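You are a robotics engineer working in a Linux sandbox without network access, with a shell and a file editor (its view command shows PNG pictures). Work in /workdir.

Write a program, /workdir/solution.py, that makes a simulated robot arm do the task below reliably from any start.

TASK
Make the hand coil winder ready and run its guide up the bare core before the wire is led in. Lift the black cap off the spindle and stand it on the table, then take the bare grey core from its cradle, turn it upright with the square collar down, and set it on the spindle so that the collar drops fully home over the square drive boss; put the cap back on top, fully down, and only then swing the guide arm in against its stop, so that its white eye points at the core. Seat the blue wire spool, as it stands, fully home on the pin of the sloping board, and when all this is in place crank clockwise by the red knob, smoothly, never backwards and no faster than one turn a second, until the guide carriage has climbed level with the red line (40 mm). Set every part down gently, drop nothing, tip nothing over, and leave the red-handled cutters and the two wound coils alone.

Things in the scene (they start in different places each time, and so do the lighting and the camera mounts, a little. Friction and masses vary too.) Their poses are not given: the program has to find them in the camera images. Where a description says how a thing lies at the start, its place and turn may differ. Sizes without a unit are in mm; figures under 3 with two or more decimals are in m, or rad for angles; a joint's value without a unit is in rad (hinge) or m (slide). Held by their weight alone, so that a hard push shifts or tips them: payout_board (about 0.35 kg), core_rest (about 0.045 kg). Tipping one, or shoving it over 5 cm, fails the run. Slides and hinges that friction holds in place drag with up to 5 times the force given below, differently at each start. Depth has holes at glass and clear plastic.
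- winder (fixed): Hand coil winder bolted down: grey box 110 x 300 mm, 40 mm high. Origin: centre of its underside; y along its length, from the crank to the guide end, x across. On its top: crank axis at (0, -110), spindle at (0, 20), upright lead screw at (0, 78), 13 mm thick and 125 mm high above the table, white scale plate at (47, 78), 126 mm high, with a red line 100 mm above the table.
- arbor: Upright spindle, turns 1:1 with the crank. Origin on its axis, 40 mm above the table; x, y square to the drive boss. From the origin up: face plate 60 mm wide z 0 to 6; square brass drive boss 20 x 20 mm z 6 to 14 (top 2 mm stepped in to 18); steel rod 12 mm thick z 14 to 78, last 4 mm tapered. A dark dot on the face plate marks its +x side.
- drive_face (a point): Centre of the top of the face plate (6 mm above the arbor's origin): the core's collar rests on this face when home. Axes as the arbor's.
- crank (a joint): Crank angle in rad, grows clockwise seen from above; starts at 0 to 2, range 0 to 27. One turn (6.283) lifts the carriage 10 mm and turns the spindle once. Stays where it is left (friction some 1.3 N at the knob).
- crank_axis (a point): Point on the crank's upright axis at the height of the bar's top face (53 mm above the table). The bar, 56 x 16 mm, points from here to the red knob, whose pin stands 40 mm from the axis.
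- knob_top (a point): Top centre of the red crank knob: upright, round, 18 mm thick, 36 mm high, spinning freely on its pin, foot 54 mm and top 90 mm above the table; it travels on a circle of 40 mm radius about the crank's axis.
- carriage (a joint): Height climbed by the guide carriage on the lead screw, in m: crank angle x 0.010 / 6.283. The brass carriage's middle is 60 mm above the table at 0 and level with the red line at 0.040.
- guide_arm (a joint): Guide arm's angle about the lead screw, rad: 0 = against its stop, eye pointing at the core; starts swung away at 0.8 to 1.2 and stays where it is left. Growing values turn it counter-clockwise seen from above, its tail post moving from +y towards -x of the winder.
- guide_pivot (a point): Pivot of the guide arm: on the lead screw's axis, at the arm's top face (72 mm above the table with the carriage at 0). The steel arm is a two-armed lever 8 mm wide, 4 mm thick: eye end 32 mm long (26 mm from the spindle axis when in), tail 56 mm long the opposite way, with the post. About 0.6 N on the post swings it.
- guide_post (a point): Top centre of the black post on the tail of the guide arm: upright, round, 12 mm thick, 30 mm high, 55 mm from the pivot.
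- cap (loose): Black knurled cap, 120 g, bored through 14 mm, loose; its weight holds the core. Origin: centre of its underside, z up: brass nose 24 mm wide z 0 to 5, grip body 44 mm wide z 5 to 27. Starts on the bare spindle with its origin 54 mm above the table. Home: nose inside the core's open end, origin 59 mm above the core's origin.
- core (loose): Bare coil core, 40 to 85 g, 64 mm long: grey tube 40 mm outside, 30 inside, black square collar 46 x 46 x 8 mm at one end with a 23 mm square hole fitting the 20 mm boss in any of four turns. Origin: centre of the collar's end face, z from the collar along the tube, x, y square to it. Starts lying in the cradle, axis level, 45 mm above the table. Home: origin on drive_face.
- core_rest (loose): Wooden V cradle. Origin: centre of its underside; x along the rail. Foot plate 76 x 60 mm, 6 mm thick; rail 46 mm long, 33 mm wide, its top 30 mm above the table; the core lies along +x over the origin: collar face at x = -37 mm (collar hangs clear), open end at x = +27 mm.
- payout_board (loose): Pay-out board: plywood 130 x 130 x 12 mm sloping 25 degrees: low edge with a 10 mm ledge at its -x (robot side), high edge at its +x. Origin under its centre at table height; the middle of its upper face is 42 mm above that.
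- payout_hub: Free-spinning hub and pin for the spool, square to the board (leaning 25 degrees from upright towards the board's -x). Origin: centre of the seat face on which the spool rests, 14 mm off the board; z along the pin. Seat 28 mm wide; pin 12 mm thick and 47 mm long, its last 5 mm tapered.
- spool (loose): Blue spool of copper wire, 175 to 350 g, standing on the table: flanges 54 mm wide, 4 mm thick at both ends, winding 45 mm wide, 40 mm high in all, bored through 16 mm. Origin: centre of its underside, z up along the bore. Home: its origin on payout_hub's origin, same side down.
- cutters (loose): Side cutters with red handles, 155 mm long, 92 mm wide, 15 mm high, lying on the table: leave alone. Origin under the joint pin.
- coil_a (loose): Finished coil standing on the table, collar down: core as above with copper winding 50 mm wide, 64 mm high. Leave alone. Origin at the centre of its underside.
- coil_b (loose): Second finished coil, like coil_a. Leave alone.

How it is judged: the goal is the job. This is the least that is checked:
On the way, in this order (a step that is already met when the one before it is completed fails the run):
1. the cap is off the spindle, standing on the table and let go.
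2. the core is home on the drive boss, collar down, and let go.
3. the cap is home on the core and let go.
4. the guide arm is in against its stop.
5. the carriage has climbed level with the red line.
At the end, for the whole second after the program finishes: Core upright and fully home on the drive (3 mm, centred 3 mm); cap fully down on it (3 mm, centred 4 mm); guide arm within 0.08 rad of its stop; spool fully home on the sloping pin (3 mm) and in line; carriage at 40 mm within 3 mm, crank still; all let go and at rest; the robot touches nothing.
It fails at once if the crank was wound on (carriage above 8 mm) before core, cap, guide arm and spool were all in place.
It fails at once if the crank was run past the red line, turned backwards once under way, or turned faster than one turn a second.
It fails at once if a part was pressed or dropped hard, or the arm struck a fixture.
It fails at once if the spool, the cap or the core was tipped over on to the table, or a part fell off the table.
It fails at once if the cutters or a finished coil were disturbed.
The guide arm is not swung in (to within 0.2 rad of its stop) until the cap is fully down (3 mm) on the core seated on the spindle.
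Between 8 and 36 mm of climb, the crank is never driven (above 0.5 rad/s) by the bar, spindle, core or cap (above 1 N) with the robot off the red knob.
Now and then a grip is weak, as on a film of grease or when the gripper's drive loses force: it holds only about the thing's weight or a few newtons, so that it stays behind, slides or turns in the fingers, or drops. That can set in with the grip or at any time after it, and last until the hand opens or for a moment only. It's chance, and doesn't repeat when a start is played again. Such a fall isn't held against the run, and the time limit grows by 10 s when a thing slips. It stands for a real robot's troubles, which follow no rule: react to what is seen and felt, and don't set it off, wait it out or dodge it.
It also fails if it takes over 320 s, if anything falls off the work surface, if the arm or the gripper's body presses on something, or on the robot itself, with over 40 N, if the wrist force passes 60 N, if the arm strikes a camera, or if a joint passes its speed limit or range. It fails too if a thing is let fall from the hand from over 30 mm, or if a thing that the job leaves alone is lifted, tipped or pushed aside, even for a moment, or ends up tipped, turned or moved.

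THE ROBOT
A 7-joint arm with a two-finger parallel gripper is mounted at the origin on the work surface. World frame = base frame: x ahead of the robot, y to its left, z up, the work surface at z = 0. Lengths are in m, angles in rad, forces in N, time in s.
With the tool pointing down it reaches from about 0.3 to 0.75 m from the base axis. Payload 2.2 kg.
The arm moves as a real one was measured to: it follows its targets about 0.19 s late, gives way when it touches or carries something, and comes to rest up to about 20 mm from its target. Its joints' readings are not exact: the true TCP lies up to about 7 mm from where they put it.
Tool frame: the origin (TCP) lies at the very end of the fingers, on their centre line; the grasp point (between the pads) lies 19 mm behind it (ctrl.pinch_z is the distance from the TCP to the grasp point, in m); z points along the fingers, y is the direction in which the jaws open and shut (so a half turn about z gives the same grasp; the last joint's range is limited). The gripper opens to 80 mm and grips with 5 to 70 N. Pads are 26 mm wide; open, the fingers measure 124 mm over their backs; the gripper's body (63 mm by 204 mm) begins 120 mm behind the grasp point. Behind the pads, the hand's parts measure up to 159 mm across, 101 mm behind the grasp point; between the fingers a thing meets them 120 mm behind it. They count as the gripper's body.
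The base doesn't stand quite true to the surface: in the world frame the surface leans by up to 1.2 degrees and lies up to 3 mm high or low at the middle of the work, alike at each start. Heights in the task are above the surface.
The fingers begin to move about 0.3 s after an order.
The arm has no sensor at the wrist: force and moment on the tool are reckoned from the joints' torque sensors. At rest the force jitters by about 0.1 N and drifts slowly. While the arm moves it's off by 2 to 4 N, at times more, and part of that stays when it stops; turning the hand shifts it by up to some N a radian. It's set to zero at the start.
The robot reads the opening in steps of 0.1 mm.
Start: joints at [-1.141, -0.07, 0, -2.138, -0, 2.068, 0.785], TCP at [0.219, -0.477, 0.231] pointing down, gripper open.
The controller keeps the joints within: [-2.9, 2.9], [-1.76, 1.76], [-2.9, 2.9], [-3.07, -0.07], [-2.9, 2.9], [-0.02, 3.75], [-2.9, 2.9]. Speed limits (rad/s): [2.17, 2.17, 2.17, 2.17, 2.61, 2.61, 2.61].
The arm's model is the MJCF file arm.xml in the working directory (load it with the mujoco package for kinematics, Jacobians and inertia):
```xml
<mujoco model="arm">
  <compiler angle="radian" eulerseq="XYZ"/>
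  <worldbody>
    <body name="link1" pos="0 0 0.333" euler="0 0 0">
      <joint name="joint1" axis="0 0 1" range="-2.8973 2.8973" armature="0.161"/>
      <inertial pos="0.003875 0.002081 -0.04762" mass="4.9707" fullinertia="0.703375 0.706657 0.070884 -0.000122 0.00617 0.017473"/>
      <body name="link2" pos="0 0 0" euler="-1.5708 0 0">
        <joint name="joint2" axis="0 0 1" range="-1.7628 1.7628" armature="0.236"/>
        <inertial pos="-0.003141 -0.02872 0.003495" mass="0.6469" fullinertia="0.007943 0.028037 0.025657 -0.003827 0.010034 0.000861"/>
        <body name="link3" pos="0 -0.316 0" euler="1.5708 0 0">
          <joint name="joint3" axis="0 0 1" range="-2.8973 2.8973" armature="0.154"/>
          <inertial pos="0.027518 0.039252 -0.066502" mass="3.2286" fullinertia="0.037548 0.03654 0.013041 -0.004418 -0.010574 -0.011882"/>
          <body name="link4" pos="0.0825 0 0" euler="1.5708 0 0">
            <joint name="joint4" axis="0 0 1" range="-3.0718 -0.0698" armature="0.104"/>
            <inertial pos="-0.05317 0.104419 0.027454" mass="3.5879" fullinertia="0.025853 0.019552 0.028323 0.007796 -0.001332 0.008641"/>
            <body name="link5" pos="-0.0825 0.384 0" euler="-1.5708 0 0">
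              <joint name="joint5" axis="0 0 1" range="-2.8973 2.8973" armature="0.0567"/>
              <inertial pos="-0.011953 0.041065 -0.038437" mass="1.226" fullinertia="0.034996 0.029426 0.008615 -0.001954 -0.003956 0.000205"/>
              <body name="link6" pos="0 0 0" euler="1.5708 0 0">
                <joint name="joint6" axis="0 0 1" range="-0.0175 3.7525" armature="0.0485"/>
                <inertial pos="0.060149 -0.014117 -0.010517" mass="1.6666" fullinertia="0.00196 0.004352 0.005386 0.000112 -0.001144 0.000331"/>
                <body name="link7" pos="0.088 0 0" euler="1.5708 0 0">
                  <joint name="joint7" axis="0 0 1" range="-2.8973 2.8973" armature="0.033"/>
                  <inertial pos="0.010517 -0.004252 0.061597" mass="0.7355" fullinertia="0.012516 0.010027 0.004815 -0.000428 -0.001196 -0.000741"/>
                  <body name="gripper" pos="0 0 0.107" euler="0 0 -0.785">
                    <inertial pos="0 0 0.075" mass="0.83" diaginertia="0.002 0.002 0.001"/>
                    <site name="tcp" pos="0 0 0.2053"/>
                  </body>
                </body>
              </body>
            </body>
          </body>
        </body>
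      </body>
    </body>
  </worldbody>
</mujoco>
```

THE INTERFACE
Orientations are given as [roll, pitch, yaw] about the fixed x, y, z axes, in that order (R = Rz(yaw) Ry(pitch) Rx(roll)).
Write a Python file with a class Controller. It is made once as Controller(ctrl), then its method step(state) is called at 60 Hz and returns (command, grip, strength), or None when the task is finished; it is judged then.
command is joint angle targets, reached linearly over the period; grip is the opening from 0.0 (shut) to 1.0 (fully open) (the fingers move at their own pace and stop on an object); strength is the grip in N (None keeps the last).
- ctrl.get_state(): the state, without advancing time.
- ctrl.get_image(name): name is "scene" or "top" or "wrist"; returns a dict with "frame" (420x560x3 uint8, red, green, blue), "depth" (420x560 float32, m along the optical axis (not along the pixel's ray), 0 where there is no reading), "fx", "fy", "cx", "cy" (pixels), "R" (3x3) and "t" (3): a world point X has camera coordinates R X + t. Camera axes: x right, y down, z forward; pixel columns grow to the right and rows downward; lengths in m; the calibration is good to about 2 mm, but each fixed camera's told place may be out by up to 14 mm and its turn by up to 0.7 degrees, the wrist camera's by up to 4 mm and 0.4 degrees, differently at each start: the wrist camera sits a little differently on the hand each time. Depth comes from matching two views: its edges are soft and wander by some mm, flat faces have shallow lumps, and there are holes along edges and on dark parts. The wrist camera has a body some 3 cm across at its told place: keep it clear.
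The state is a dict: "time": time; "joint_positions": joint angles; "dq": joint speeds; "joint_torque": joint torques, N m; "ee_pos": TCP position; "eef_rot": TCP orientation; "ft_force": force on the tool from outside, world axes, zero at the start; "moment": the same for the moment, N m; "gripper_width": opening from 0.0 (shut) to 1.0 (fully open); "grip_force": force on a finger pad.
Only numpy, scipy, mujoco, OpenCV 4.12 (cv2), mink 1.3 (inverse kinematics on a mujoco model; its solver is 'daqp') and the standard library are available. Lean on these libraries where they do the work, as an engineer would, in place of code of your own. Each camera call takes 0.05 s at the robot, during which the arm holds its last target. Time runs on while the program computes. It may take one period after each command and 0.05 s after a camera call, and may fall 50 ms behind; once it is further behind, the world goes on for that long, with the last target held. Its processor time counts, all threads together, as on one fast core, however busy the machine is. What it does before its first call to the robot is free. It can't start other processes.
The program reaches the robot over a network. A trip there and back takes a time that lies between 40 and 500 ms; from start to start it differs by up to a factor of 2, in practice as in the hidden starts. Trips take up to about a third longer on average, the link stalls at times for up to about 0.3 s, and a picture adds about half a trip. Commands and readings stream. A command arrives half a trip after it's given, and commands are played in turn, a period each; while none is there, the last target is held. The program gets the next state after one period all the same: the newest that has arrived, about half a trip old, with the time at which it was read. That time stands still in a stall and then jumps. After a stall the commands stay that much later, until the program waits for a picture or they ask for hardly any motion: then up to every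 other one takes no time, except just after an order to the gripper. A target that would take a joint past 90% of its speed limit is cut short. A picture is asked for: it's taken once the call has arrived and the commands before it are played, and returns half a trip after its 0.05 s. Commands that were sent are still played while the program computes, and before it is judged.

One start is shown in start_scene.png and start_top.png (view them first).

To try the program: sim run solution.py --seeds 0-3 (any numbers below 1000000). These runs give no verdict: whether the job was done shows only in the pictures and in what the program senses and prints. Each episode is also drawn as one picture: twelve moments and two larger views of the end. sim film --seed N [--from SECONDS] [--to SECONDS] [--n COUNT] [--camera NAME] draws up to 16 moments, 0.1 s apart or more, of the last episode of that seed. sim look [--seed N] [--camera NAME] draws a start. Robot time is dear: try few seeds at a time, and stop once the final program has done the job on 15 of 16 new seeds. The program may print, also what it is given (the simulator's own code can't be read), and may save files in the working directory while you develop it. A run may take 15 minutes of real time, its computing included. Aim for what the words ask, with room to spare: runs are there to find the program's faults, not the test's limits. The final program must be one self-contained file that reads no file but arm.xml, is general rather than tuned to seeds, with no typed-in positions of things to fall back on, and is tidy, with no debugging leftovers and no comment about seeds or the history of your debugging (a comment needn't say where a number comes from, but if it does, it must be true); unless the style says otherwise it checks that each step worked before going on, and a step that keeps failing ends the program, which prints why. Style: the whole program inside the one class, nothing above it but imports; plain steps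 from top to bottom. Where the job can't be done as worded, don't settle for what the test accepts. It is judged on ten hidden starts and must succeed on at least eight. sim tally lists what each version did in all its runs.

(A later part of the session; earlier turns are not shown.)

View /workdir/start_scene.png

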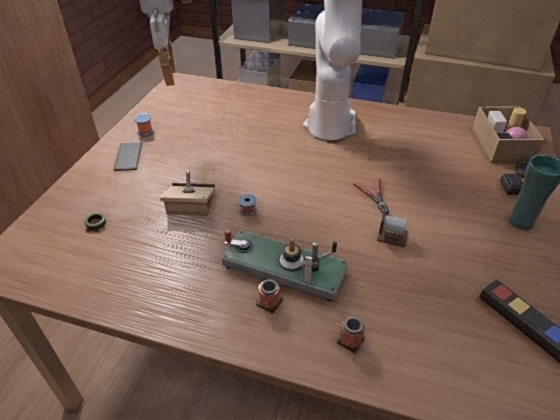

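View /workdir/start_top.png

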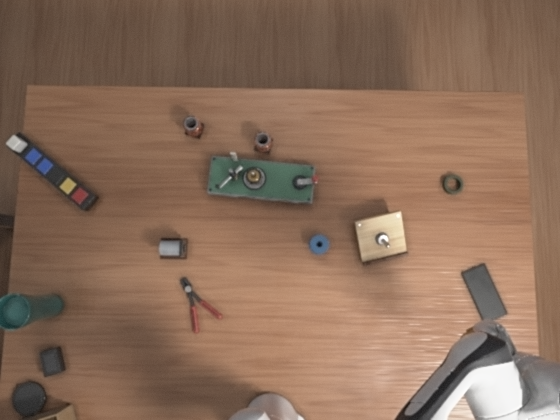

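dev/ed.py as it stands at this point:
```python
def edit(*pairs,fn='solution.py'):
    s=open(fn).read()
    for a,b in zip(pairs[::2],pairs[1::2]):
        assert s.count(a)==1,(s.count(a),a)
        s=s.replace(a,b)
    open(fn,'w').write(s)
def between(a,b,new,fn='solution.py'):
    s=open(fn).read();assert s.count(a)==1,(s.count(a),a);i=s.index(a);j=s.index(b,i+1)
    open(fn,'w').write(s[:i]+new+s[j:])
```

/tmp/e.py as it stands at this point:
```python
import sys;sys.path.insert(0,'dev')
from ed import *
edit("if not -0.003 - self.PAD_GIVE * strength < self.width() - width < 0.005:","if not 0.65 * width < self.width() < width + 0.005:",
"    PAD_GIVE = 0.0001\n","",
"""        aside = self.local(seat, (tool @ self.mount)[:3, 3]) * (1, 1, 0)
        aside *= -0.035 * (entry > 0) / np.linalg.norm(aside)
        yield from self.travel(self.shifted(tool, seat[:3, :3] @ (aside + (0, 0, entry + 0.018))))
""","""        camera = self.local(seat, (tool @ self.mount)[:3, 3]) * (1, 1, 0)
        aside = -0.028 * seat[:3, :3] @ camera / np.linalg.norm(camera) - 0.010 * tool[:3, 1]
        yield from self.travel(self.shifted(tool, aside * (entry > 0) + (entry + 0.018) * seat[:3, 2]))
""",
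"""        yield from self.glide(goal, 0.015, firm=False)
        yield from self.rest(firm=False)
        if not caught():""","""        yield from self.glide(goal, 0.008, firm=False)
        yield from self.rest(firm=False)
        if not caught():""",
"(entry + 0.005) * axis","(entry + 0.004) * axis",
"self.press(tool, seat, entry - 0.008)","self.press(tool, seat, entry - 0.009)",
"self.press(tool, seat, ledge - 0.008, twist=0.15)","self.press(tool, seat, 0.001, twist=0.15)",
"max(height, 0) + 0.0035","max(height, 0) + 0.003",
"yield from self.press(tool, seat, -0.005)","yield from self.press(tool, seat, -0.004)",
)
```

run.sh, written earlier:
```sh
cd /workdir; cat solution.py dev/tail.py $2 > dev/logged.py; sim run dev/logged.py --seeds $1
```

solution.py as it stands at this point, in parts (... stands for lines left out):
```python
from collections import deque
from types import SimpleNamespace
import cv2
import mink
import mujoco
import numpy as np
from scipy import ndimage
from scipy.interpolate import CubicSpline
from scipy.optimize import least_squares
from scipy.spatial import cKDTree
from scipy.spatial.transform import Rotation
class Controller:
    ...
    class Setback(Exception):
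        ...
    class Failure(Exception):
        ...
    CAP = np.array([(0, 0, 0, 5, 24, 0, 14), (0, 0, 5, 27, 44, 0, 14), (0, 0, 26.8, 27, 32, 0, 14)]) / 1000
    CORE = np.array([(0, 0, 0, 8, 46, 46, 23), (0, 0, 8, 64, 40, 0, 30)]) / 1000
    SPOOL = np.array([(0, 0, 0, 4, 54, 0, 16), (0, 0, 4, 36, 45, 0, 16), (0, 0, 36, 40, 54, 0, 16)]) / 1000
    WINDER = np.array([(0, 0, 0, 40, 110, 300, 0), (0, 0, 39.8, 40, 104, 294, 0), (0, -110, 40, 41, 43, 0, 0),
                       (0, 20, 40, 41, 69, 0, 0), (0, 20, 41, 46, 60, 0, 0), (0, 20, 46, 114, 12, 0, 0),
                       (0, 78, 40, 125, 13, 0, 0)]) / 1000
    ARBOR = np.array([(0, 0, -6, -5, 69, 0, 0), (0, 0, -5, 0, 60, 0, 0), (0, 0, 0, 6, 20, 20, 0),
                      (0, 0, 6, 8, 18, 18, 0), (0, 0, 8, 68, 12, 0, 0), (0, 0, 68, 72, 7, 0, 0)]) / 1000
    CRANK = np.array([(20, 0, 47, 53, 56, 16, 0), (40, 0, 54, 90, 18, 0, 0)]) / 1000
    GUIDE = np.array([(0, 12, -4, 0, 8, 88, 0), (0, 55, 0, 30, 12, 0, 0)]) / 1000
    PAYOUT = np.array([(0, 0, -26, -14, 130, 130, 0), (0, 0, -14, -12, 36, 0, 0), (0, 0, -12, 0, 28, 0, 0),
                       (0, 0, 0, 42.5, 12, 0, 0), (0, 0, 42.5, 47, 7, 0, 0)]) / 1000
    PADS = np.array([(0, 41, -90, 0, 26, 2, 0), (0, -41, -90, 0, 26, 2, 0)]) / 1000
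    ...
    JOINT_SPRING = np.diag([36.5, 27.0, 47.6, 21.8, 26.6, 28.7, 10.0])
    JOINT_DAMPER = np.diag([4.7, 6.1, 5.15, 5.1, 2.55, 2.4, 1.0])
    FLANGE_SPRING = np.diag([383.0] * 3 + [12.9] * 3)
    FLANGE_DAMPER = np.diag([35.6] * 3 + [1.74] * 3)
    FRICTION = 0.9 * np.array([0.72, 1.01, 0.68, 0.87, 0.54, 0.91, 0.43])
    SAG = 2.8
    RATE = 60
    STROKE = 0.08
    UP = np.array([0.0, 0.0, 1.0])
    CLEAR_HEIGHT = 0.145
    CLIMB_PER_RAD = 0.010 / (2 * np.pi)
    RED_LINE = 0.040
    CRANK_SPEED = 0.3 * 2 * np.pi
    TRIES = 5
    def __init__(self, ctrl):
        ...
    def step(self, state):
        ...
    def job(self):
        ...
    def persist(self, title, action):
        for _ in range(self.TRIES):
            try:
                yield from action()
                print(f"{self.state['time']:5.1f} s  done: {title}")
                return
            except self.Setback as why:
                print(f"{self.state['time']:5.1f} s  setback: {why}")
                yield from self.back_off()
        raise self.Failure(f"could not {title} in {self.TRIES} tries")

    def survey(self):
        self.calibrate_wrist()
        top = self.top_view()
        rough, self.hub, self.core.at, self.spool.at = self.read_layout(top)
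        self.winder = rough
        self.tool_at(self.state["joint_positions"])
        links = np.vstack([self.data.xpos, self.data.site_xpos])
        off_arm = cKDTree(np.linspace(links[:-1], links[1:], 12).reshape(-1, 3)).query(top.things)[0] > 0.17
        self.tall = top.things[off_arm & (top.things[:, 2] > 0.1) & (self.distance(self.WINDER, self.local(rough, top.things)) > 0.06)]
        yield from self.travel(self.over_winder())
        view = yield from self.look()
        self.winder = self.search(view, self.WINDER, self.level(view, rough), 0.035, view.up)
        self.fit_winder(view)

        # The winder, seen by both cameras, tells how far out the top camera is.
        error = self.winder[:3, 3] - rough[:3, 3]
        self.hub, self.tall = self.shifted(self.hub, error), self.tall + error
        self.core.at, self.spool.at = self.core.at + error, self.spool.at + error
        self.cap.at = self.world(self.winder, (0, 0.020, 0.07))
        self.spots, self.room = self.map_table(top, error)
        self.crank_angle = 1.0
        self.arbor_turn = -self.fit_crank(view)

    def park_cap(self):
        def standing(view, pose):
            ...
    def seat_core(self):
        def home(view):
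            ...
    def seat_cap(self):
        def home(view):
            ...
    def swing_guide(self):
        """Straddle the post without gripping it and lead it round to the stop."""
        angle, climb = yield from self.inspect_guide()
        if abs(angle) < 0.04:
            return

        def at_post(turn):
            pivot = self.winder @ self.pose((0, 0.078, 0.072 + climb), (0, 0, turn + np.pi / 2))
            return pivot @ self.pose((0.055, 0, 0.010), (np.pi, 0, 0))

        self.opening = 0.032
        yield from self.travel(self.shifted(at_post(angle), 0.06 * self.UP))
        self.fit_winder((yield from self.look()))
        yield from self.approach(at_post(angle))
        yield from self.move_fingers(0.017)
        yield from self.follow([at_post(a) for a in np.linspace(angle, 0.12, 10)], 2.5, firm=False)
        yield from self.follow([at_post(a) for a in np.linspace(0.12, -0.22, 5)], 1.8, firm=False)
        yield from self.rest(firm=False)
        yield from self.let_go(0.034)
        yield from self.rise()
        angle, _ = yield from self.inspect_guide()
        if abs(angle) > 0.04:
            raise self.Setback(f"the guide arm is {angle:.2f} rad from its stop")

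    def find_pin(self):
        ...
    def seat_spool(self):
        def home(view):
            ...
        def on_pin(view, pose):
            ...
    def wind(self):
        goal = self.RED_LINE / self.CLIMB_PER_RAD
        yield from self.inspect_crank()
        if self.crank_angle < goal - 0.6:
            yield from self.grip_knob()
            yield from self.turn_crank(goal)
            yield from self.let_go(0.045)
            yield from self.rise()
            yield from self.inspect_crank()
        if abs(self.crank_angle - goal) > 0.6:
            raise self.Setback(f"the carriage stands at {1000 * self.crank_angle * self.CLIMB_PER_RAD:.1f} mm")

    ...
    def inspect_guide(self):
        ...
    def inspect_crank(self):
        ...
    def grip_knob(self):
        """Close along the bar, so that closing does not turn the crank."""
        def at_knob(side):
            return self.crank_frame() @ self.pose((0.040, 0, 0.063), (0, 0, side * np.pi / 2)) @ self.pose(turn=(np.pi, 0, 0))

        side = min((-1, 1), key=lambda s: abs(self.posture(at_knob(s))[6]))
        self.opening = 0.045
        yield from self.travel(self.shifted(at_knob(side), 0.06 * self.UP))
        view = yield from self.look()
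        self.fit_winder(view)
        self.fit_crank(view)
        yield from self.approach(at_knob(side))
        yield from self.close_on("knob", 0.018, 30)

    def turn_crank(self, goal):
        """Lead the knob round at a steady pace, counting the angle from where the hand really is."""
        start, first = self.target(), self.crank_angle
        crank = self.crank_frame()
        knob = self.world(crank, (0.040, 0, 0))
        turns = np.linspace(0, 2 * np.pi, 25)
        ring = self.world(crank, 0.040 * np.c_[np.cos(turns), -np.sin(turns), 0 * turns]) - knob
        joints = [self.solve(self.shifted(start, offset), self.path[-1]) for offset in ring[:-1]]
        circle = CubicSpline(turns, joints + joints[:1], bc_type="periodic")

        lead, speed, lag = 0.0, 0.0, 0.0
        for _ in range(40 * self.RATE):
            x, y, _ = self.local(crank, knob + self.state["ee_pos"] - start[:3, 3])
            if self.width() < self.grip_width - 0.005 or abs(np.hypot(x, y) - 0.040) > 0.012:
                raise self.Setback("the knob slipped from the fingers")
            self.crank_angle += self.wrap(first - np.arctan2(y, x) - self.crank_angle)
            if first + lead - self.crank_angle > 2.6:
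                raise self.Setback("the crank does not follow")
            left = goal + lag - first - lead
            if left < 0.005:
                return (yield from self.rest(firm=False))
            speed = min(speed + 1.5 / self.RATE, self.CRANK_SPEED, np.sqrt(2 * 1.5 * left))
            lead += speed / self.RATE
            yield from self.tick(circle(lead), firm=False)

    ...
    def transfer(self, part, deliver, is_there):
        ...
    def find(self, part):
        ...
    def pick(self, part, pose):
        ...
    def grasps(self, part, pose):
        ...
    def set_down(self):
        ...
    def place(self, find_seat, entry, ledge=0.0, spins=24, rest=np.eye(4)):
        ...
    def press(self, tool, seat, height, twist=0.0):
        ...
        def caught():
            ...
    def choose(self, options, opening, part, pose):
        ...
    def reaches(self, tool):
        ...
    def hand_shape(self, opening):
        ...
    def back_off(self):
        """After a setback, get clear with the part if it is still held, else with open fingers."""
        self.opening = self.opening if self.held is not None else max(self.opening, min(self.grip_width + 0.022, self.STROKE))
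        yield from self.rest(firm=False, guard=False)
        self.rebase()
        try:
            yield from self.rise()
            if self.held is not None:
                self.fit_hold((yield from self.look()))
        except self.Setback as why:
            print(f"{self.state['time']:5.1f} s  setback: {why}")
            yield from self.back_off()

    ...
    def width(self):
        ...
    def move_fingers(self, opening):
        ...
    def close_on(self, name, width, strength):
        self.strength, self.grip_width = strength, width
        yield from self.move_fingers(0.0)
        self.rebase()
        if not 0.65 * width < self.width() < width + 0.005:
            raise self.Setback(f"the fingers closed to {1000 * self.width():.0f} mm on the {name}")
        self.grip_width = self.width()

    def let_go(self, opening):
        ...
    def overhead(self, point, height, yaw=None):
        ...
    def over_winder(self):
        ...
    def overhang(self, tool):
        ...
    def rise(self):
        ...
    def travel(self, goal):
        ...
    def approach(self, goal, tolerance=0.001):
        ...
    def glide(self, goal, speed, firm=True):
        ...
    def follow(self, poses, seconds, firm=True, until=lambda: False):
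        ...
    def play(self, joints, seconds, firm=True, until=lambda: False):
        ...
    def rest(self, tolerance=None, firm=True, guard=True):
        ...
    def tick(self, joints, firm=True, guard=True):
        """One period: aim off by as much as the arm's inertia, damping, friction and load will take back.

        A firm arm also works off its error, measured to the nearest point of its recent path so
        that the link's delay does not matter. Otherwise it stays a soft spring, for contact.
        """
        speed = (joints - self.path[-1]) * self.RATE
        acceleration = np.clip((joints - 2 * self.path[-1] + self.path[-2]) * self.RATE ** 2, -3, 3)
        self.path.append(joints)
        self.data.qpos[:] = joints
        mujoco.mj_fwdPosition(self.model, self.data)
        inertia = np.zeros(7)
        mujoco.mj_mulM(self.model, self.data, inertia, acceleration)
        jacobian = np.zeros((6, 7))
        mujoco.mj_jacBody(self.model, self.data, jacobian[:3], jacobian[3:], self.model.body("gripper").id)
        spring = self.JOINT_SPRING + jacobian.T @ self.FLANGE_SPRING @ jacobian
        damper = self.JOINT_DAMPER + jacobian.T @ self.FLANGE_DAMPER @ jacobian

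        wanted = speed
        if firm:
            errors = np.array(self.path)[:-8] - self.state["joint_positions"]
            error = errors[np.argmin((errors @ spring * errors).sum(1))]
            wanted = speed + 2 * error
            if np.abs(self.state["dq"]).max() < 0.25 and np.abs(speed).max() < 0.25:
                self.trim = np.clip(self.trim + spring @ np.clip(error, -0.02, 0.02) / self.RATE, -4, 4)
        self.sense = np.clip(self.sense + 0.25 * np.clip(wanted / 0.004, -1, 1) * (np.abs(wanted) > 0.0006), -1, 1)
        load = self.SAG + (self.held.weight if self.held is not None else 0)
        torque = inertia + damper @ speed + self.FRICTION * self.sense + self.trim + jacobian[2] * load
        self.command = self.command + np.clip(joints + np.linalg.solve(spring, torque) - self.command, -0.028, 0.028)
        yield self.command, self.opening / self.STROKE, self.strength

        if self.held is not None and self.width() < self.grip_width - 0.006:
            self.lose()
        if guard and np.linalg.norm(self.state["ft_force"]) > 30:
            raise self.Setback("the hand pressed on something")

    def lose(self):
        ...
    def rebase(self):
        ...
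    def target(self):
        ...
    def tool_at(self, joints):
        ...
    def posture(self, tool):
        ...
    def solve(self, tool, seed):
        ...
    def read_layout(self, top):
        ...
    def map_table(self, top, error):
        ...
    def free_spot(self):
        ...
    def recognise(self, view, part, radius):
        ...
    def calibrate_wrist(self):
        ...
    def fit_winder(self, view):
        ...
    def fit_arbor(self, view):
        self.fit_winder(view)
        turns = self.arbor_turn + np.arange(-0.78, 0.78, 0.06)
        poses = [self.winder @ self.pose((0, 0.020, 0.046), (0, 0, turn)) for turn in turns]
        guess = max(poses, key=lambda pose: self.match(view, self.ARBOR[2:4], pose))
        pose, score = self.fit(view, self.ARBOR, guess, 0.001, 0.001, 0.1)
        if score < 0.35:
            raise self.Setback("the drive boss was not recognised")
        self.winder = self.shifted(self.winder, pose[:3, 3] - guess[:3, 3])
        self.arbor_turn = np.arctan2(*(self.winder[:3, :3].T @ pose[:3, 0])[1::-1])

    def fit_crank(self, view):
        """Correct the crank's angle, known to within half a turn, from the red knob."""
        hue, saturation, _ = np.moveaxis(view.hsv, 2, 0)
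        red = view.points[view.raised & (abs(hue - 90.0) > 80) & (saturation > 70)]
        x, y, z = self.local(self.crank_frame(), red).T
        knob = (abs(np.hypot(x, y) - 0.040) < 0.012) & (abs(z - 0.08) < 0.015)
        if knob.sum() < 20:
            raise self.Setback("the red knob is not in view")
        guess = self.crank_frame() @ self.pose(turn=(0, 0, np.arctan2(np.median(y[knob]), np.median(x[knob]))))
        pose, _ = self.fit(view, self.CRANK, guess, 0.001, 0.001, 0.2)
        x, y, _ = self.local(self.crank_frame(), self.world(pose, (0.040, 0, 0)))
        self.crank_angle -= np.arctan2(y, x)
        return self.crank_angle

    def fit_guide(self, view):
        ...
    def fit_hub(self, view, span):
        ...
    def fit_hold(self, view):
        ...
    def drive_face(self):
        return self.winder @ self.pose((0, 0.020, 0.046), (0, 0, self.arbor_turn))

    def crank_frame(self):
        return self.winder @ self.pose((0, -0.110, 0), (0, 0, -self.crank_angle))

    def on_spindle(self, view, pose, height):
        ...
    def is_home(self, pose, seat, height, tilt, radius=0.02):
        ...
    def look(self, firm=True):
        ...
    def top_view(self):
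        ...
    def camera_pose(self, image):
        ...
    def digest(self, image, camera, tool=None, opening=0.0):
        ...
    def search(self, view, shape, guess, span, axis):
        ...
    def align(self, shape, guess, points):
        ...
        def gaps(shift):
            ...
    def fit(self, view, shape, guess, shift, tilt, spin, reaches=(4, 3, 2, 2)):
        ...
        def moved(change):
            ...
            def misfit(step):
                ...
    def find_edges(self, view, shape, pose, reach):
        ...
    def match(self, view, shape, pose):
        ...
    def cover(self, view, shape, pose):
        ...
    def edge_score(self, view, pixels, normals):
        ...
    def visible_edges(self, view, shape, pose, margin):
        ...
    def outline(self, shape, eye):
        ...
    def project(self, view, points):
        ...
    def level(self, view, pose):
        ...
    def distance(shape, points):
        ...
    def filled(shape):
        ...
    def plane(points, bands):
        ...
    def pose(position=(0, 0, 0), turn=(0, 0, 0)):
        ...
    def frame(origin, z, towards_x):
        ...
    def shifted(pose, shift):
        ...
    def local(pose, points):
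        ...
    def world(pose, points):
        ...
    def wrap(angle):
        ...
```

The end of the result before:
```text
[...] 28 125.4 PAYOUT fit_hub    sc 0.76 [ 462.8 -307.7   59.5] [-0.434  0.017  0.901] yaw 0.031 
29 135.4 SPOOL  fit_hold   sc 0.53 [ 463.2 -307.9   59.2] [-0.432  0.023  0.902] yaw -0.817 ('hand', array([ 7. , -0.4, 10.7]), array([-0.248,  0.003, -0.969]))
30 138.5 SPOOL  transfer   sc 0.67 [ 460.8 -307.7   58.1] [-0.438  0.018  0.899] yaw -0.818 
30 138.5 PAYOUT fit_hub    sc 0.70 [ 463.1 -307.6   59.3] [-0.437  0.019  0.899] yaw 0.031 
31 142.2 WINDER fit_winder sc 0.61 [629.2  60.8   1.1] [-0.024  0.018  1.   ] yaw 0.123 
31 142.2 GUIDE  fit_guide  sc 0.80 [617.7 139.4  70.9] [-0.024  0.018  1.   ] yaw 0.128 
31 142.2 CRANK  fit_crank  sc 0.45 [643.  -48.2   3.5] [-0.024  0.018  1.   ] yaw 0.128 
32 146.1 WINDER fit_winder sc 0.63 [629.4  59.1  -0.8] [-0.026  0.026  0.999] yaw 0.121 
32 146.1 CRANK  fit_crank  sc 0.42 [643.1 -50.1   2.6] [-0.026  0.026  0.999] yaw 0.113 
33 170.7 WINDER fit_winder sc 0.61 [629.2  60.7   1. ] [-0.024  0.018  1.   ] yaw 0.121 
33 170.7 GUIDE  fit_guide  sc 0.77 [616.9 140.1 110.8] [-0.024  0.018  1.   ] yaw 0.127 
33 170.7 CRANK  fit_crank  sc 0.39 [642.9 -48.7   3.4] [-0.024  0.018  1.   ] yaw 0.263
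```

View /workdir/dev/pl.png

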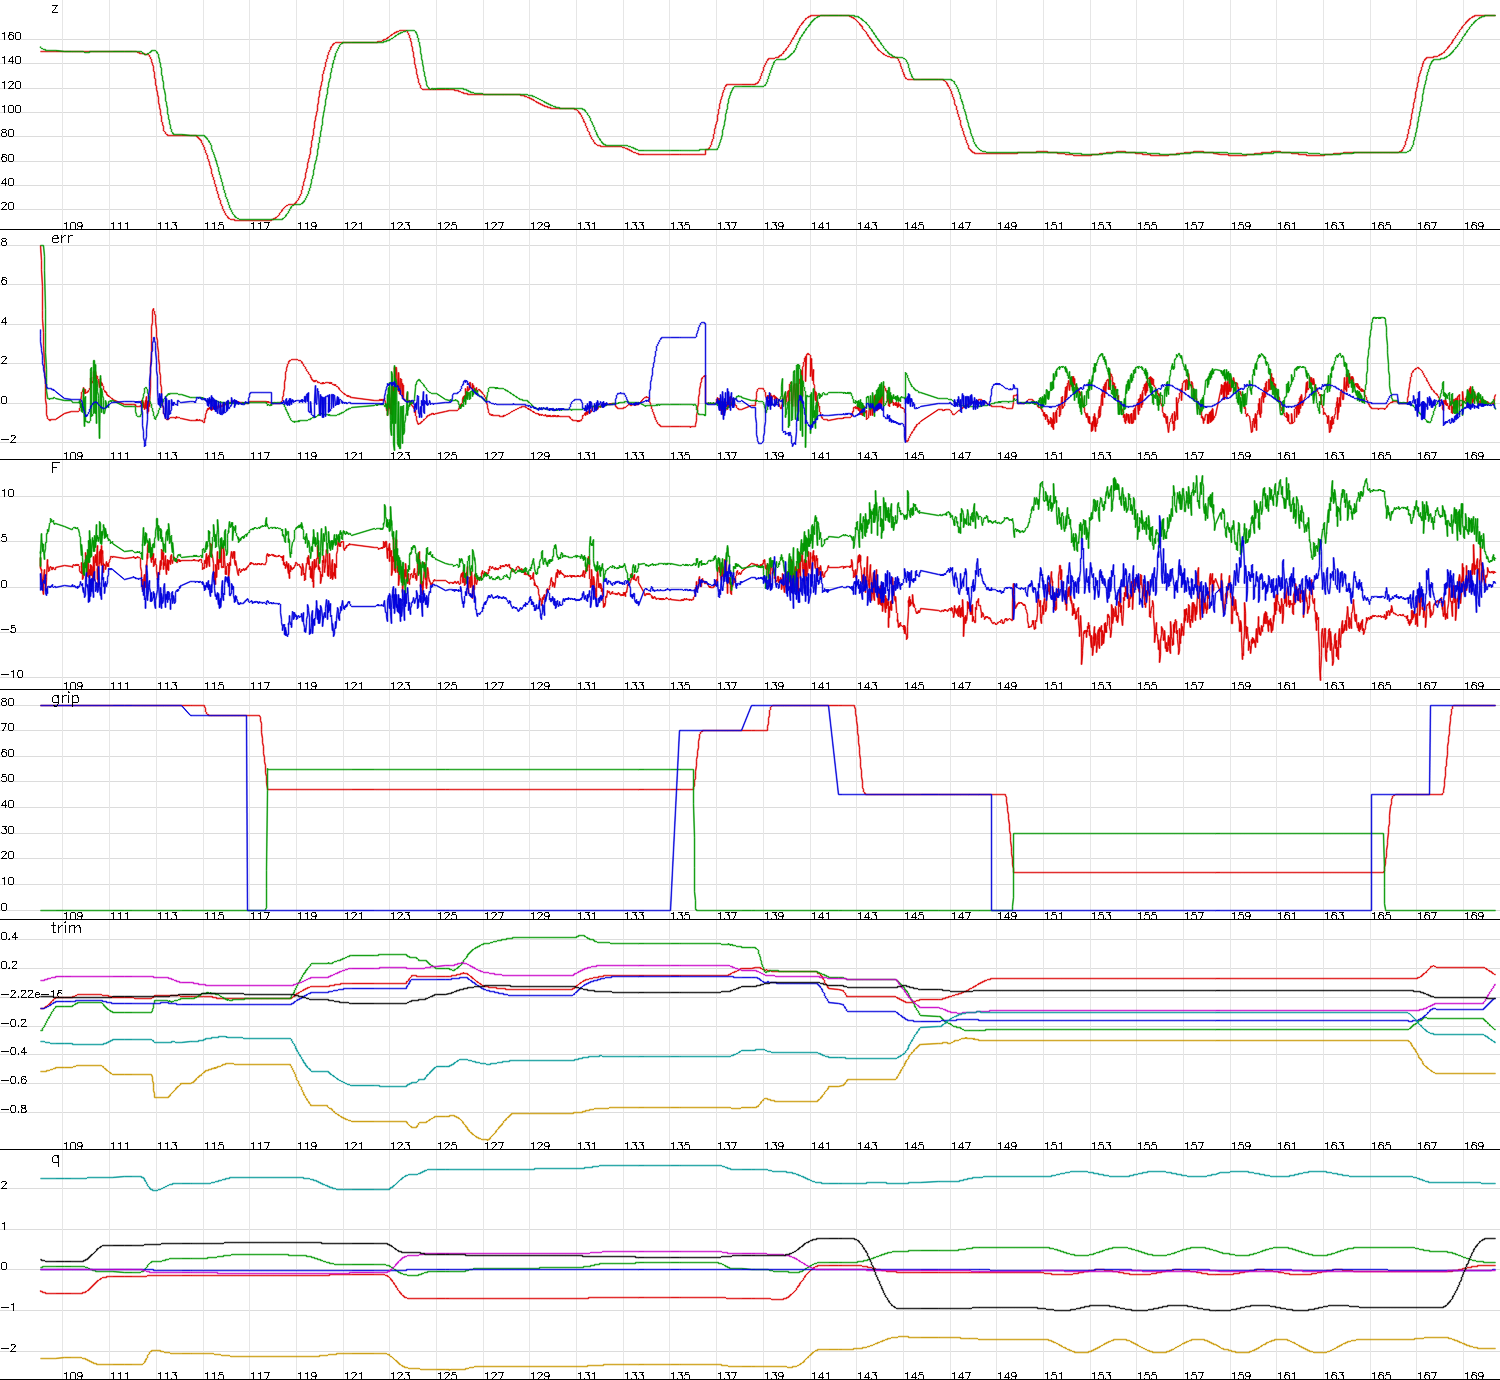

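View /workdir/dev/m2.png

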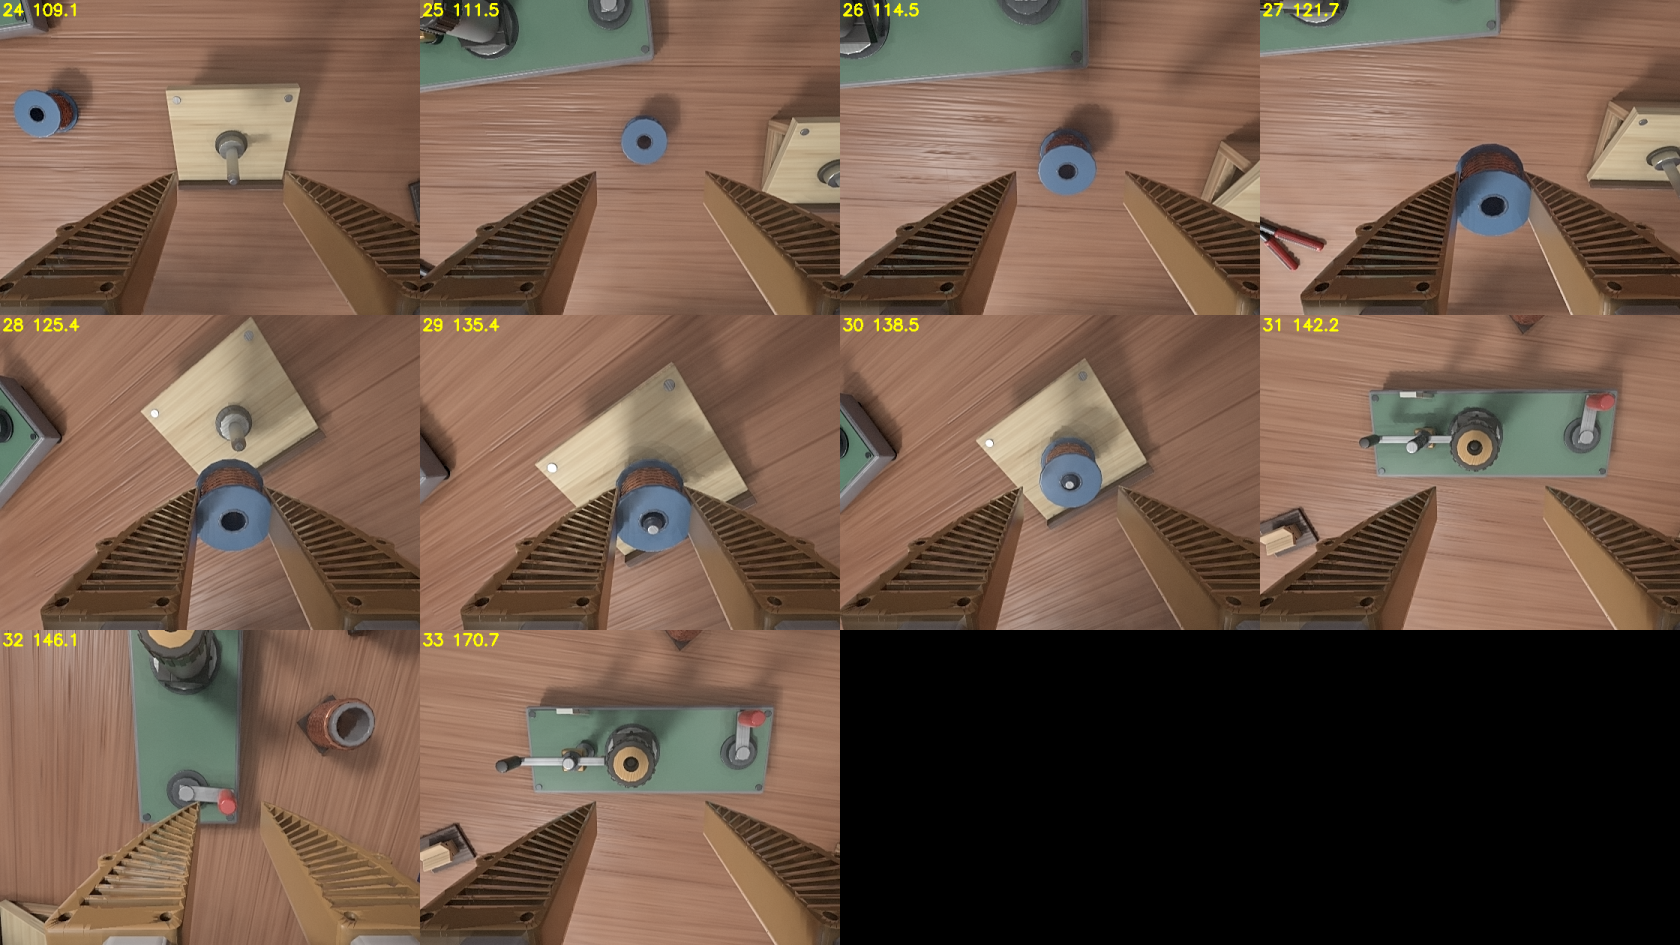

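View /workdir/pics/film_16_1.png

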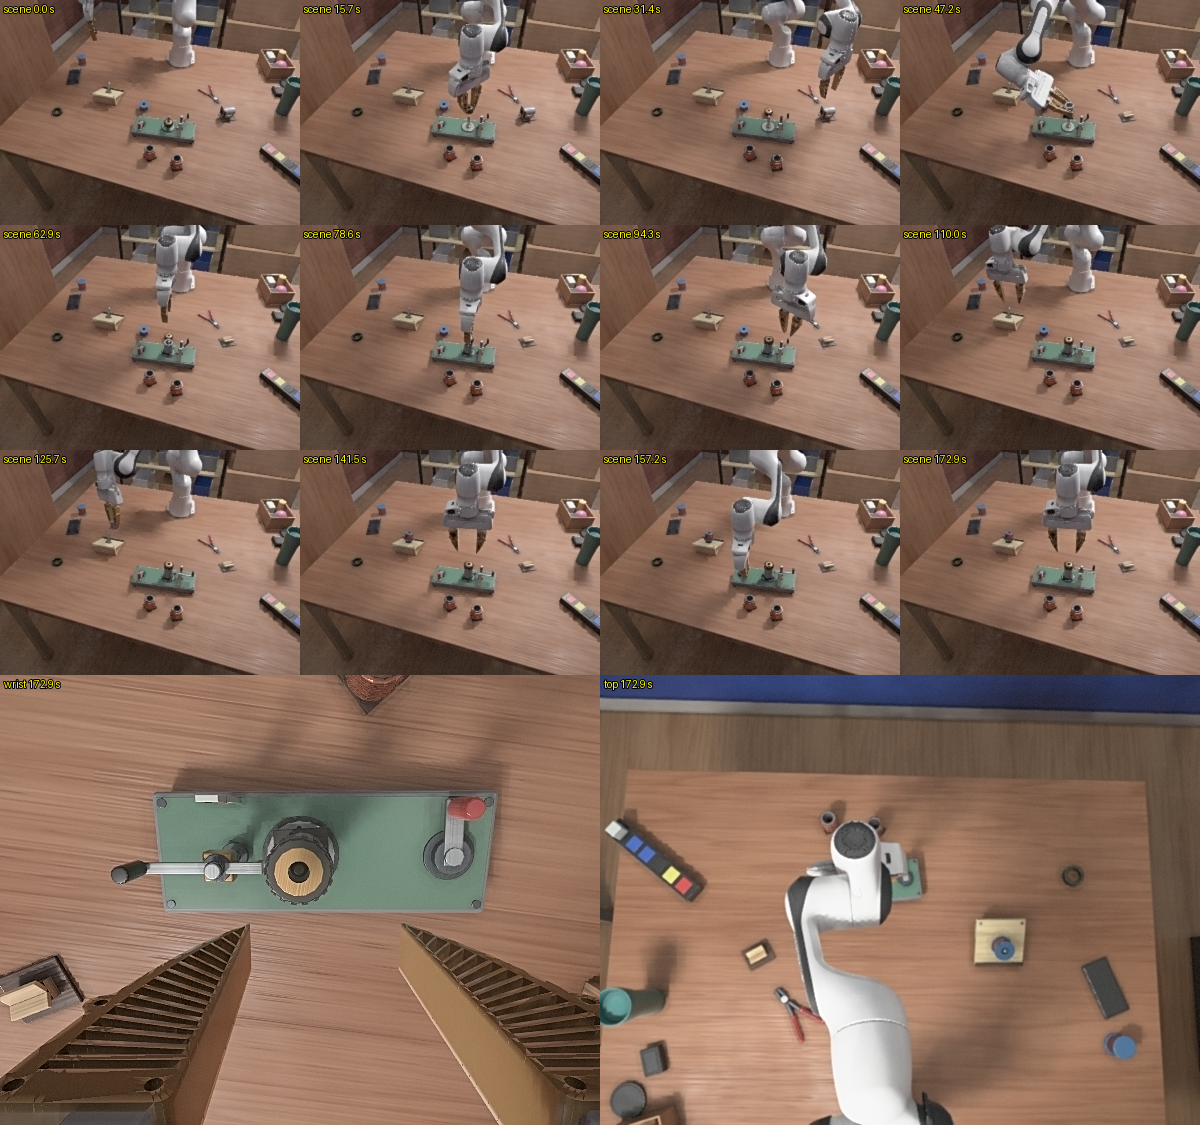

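```bash
cd /workdir; cat > /tmp/e.py <<'E'
import sys;sys.path.insert(0,'dev')
from ed import *
edit("""        for _ in range(self.TRIES):
            try:
                yield from action()""","""        for attempt in range(self.TRIES):
            try:
                if attempt:
                    yield from self.back_off()
                yield from action()""",
"""setback: {why}")
                yield from self.back_off()
        raise""","""setback: {why}")
        raise""",
"""        try:
            yield from self.rise()
            if self.held is not None:
                self.fit_hold((yield from self.look()))
        except self.Setback as why:
            print(f"{self.state['time']:5.1f} s  setback: {why}")
            yield from self.back_off()
""","""        yield from self.rise()
        if self.held is not None:
            self.fit_hold((yield from self.look()))
""",
"self.width() < self.grip_width - 0.006","self.width() < self.held.width / 2",
"self.width() < self.grip_width - 0.005","self.width() < 0.010",
"        self.grip_width = self.width()\n","",
"min(self.grip_width + 0.022, self.STROKE)","min(self.grip_width + 0.018, self.STROKE)",
"lead, speed, lag = 0.0, 0.0, 0.0","lead, speed = 0.0, 0.0",
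"goal + lag - first","goal - first",
"""        turns = self.arbor_turn + np.arange(-0.78, 0.78, 0.06)
        poses = [self.winder @ self.pose((0, 0.020, 0.046), (0, 0, turn)) for turn in turns]
        guess = max(poses, key=lambda pose: self.match(view, self.ARBOR[2:4], pose))
        pose, score = self.fit(view, self.ARBOR, guess, 0.001, 0.001, 0.1)
""","""        guess = self.drive_face()
        pose, score = self.fit(view, self.ARBOR, guess, 0.001, 0.001, 0.02)
""",
"""        self.arbor_turn = np.arctan2(*(self.winder[:3, :3].T @ pose[:3, 0])[1::-1])
""","",
"self.arbor_turn = -self.fit_crank(view)","self.fit_crank(view)",
"(0, 0, self.arbor_turn))","(0, 0, -self.crank_angle))",
"""        self.crank_angle -= np.arctan2(y, x)
        return self.crank_angle
""","""        self.crank_angle -= np.arctan2(y, x)
""")
E
python /tmp/e.py; time sh dev/run.sh 3-6
```

```text
seed 3: ran (133.96 s, 6.67 s of it while the program computed)
  peaks (forces smoothed over 0.04 s; joint_speed as a share of its limit): {'wrist_N': 4.83, 'joint_speed': 0.55}
  printed:
      4.4 s  done: survey the table
     26.4 s  done: stand the cap on the table
    /workdir/dev/runs/77309.pkl
     61.3 s  done: set the core on the spindle
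     72.5 s  setback: the cap slipped from the fingers
     99.6 s  done: put the cap back
    119.9 s  done: swing the guide arm in
    124.7 s  setback: the pay-out pin was not recognised
    126.6 s  setback: the pay-out pin was not recognised
    128.5 s  setback: the pay-out pin was not recognised
    130.3 s  setback: the pay-out pin was not recognised
    132.1 s  setback: the pay-out pin was not recognised
    Stopped at 132 s: could not find the pay-out pin in 5 tries
seed 4: ran (171.12 s, 7.09 s of it while the program computed)
  peaks (forces smoothed over 0.04 s; joint_speed as a share of its limit): {'wrist_N': 4.98, 'joint_speed': 0.61}
  printed:
      4.9 s  done: survey the table
     26.5 s  done: stand the cap on the table
    /workdir/dev/runs/51865.pkl
     60.4 s  done: set the core on the spindle
     88.0 s  done: put the cap back
    109.1 s  done: swing the guide arm in
    111.9 s  done: find the pay-out pin
    139.8 s  done: seat the spool
    169.3 s  done: crank up to the red line
seed 5: ran (165.52 s, 6.88 s of it while the program computed)
  peaks (forces smoothed over 0.04 s; joint_speed as a share of its limit): {'wrist_N': 5.04, 'joint_speed': 0.56}
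  printed:
      4.7 s  done: survey the table
     26.0 s  done: stand the cap on the table
    /workdir/dev/runs/5904.pkl
     59.9 s  done: set the core on the spindle
     85.1 s  done: put the cap back
    104.8 s  done: swing the guide arm in
    107.5 s  done: find the pay-out pin
    135.6 s  done: seat the spool
    163.7 s  done: crank up to the red line
seed 6: ran (164.88 s, 6.49 s of it while the program computed)
  peaks (forces smoothed over 0.04 s; joint_speed as a share of its limit): {'wrist_N': 5.04, 'joint_speed': 0.56}
  printed:
      4.7 s  done: survey the table
     26.8 s  done: stand the cap on the table
    /workdir/dev/runs/22960.pkl
     61.0 s  done: set the core on the spindle
     87.5 s  done: put the cap back
    105.7 s  done: swing the guide arm in
    108.6 s  done: find the pay-out pin
    135.1 s  done: seat the spool
    163.1 s  done: crank up to the red line
seed 3 drawn, picture: /workdir/pics/film_20_3.png
seed 4 drawn, picture: /workdir/pics/film_20_4.png
seed 5 drawn, picture: /workdir/pics/film_20_5.png
seed 6 drawn, picture: /workdir/pics/film_20_6.png
4 run

real	5m14.505s
user	0m0.047s
sys	0m0.017s
```

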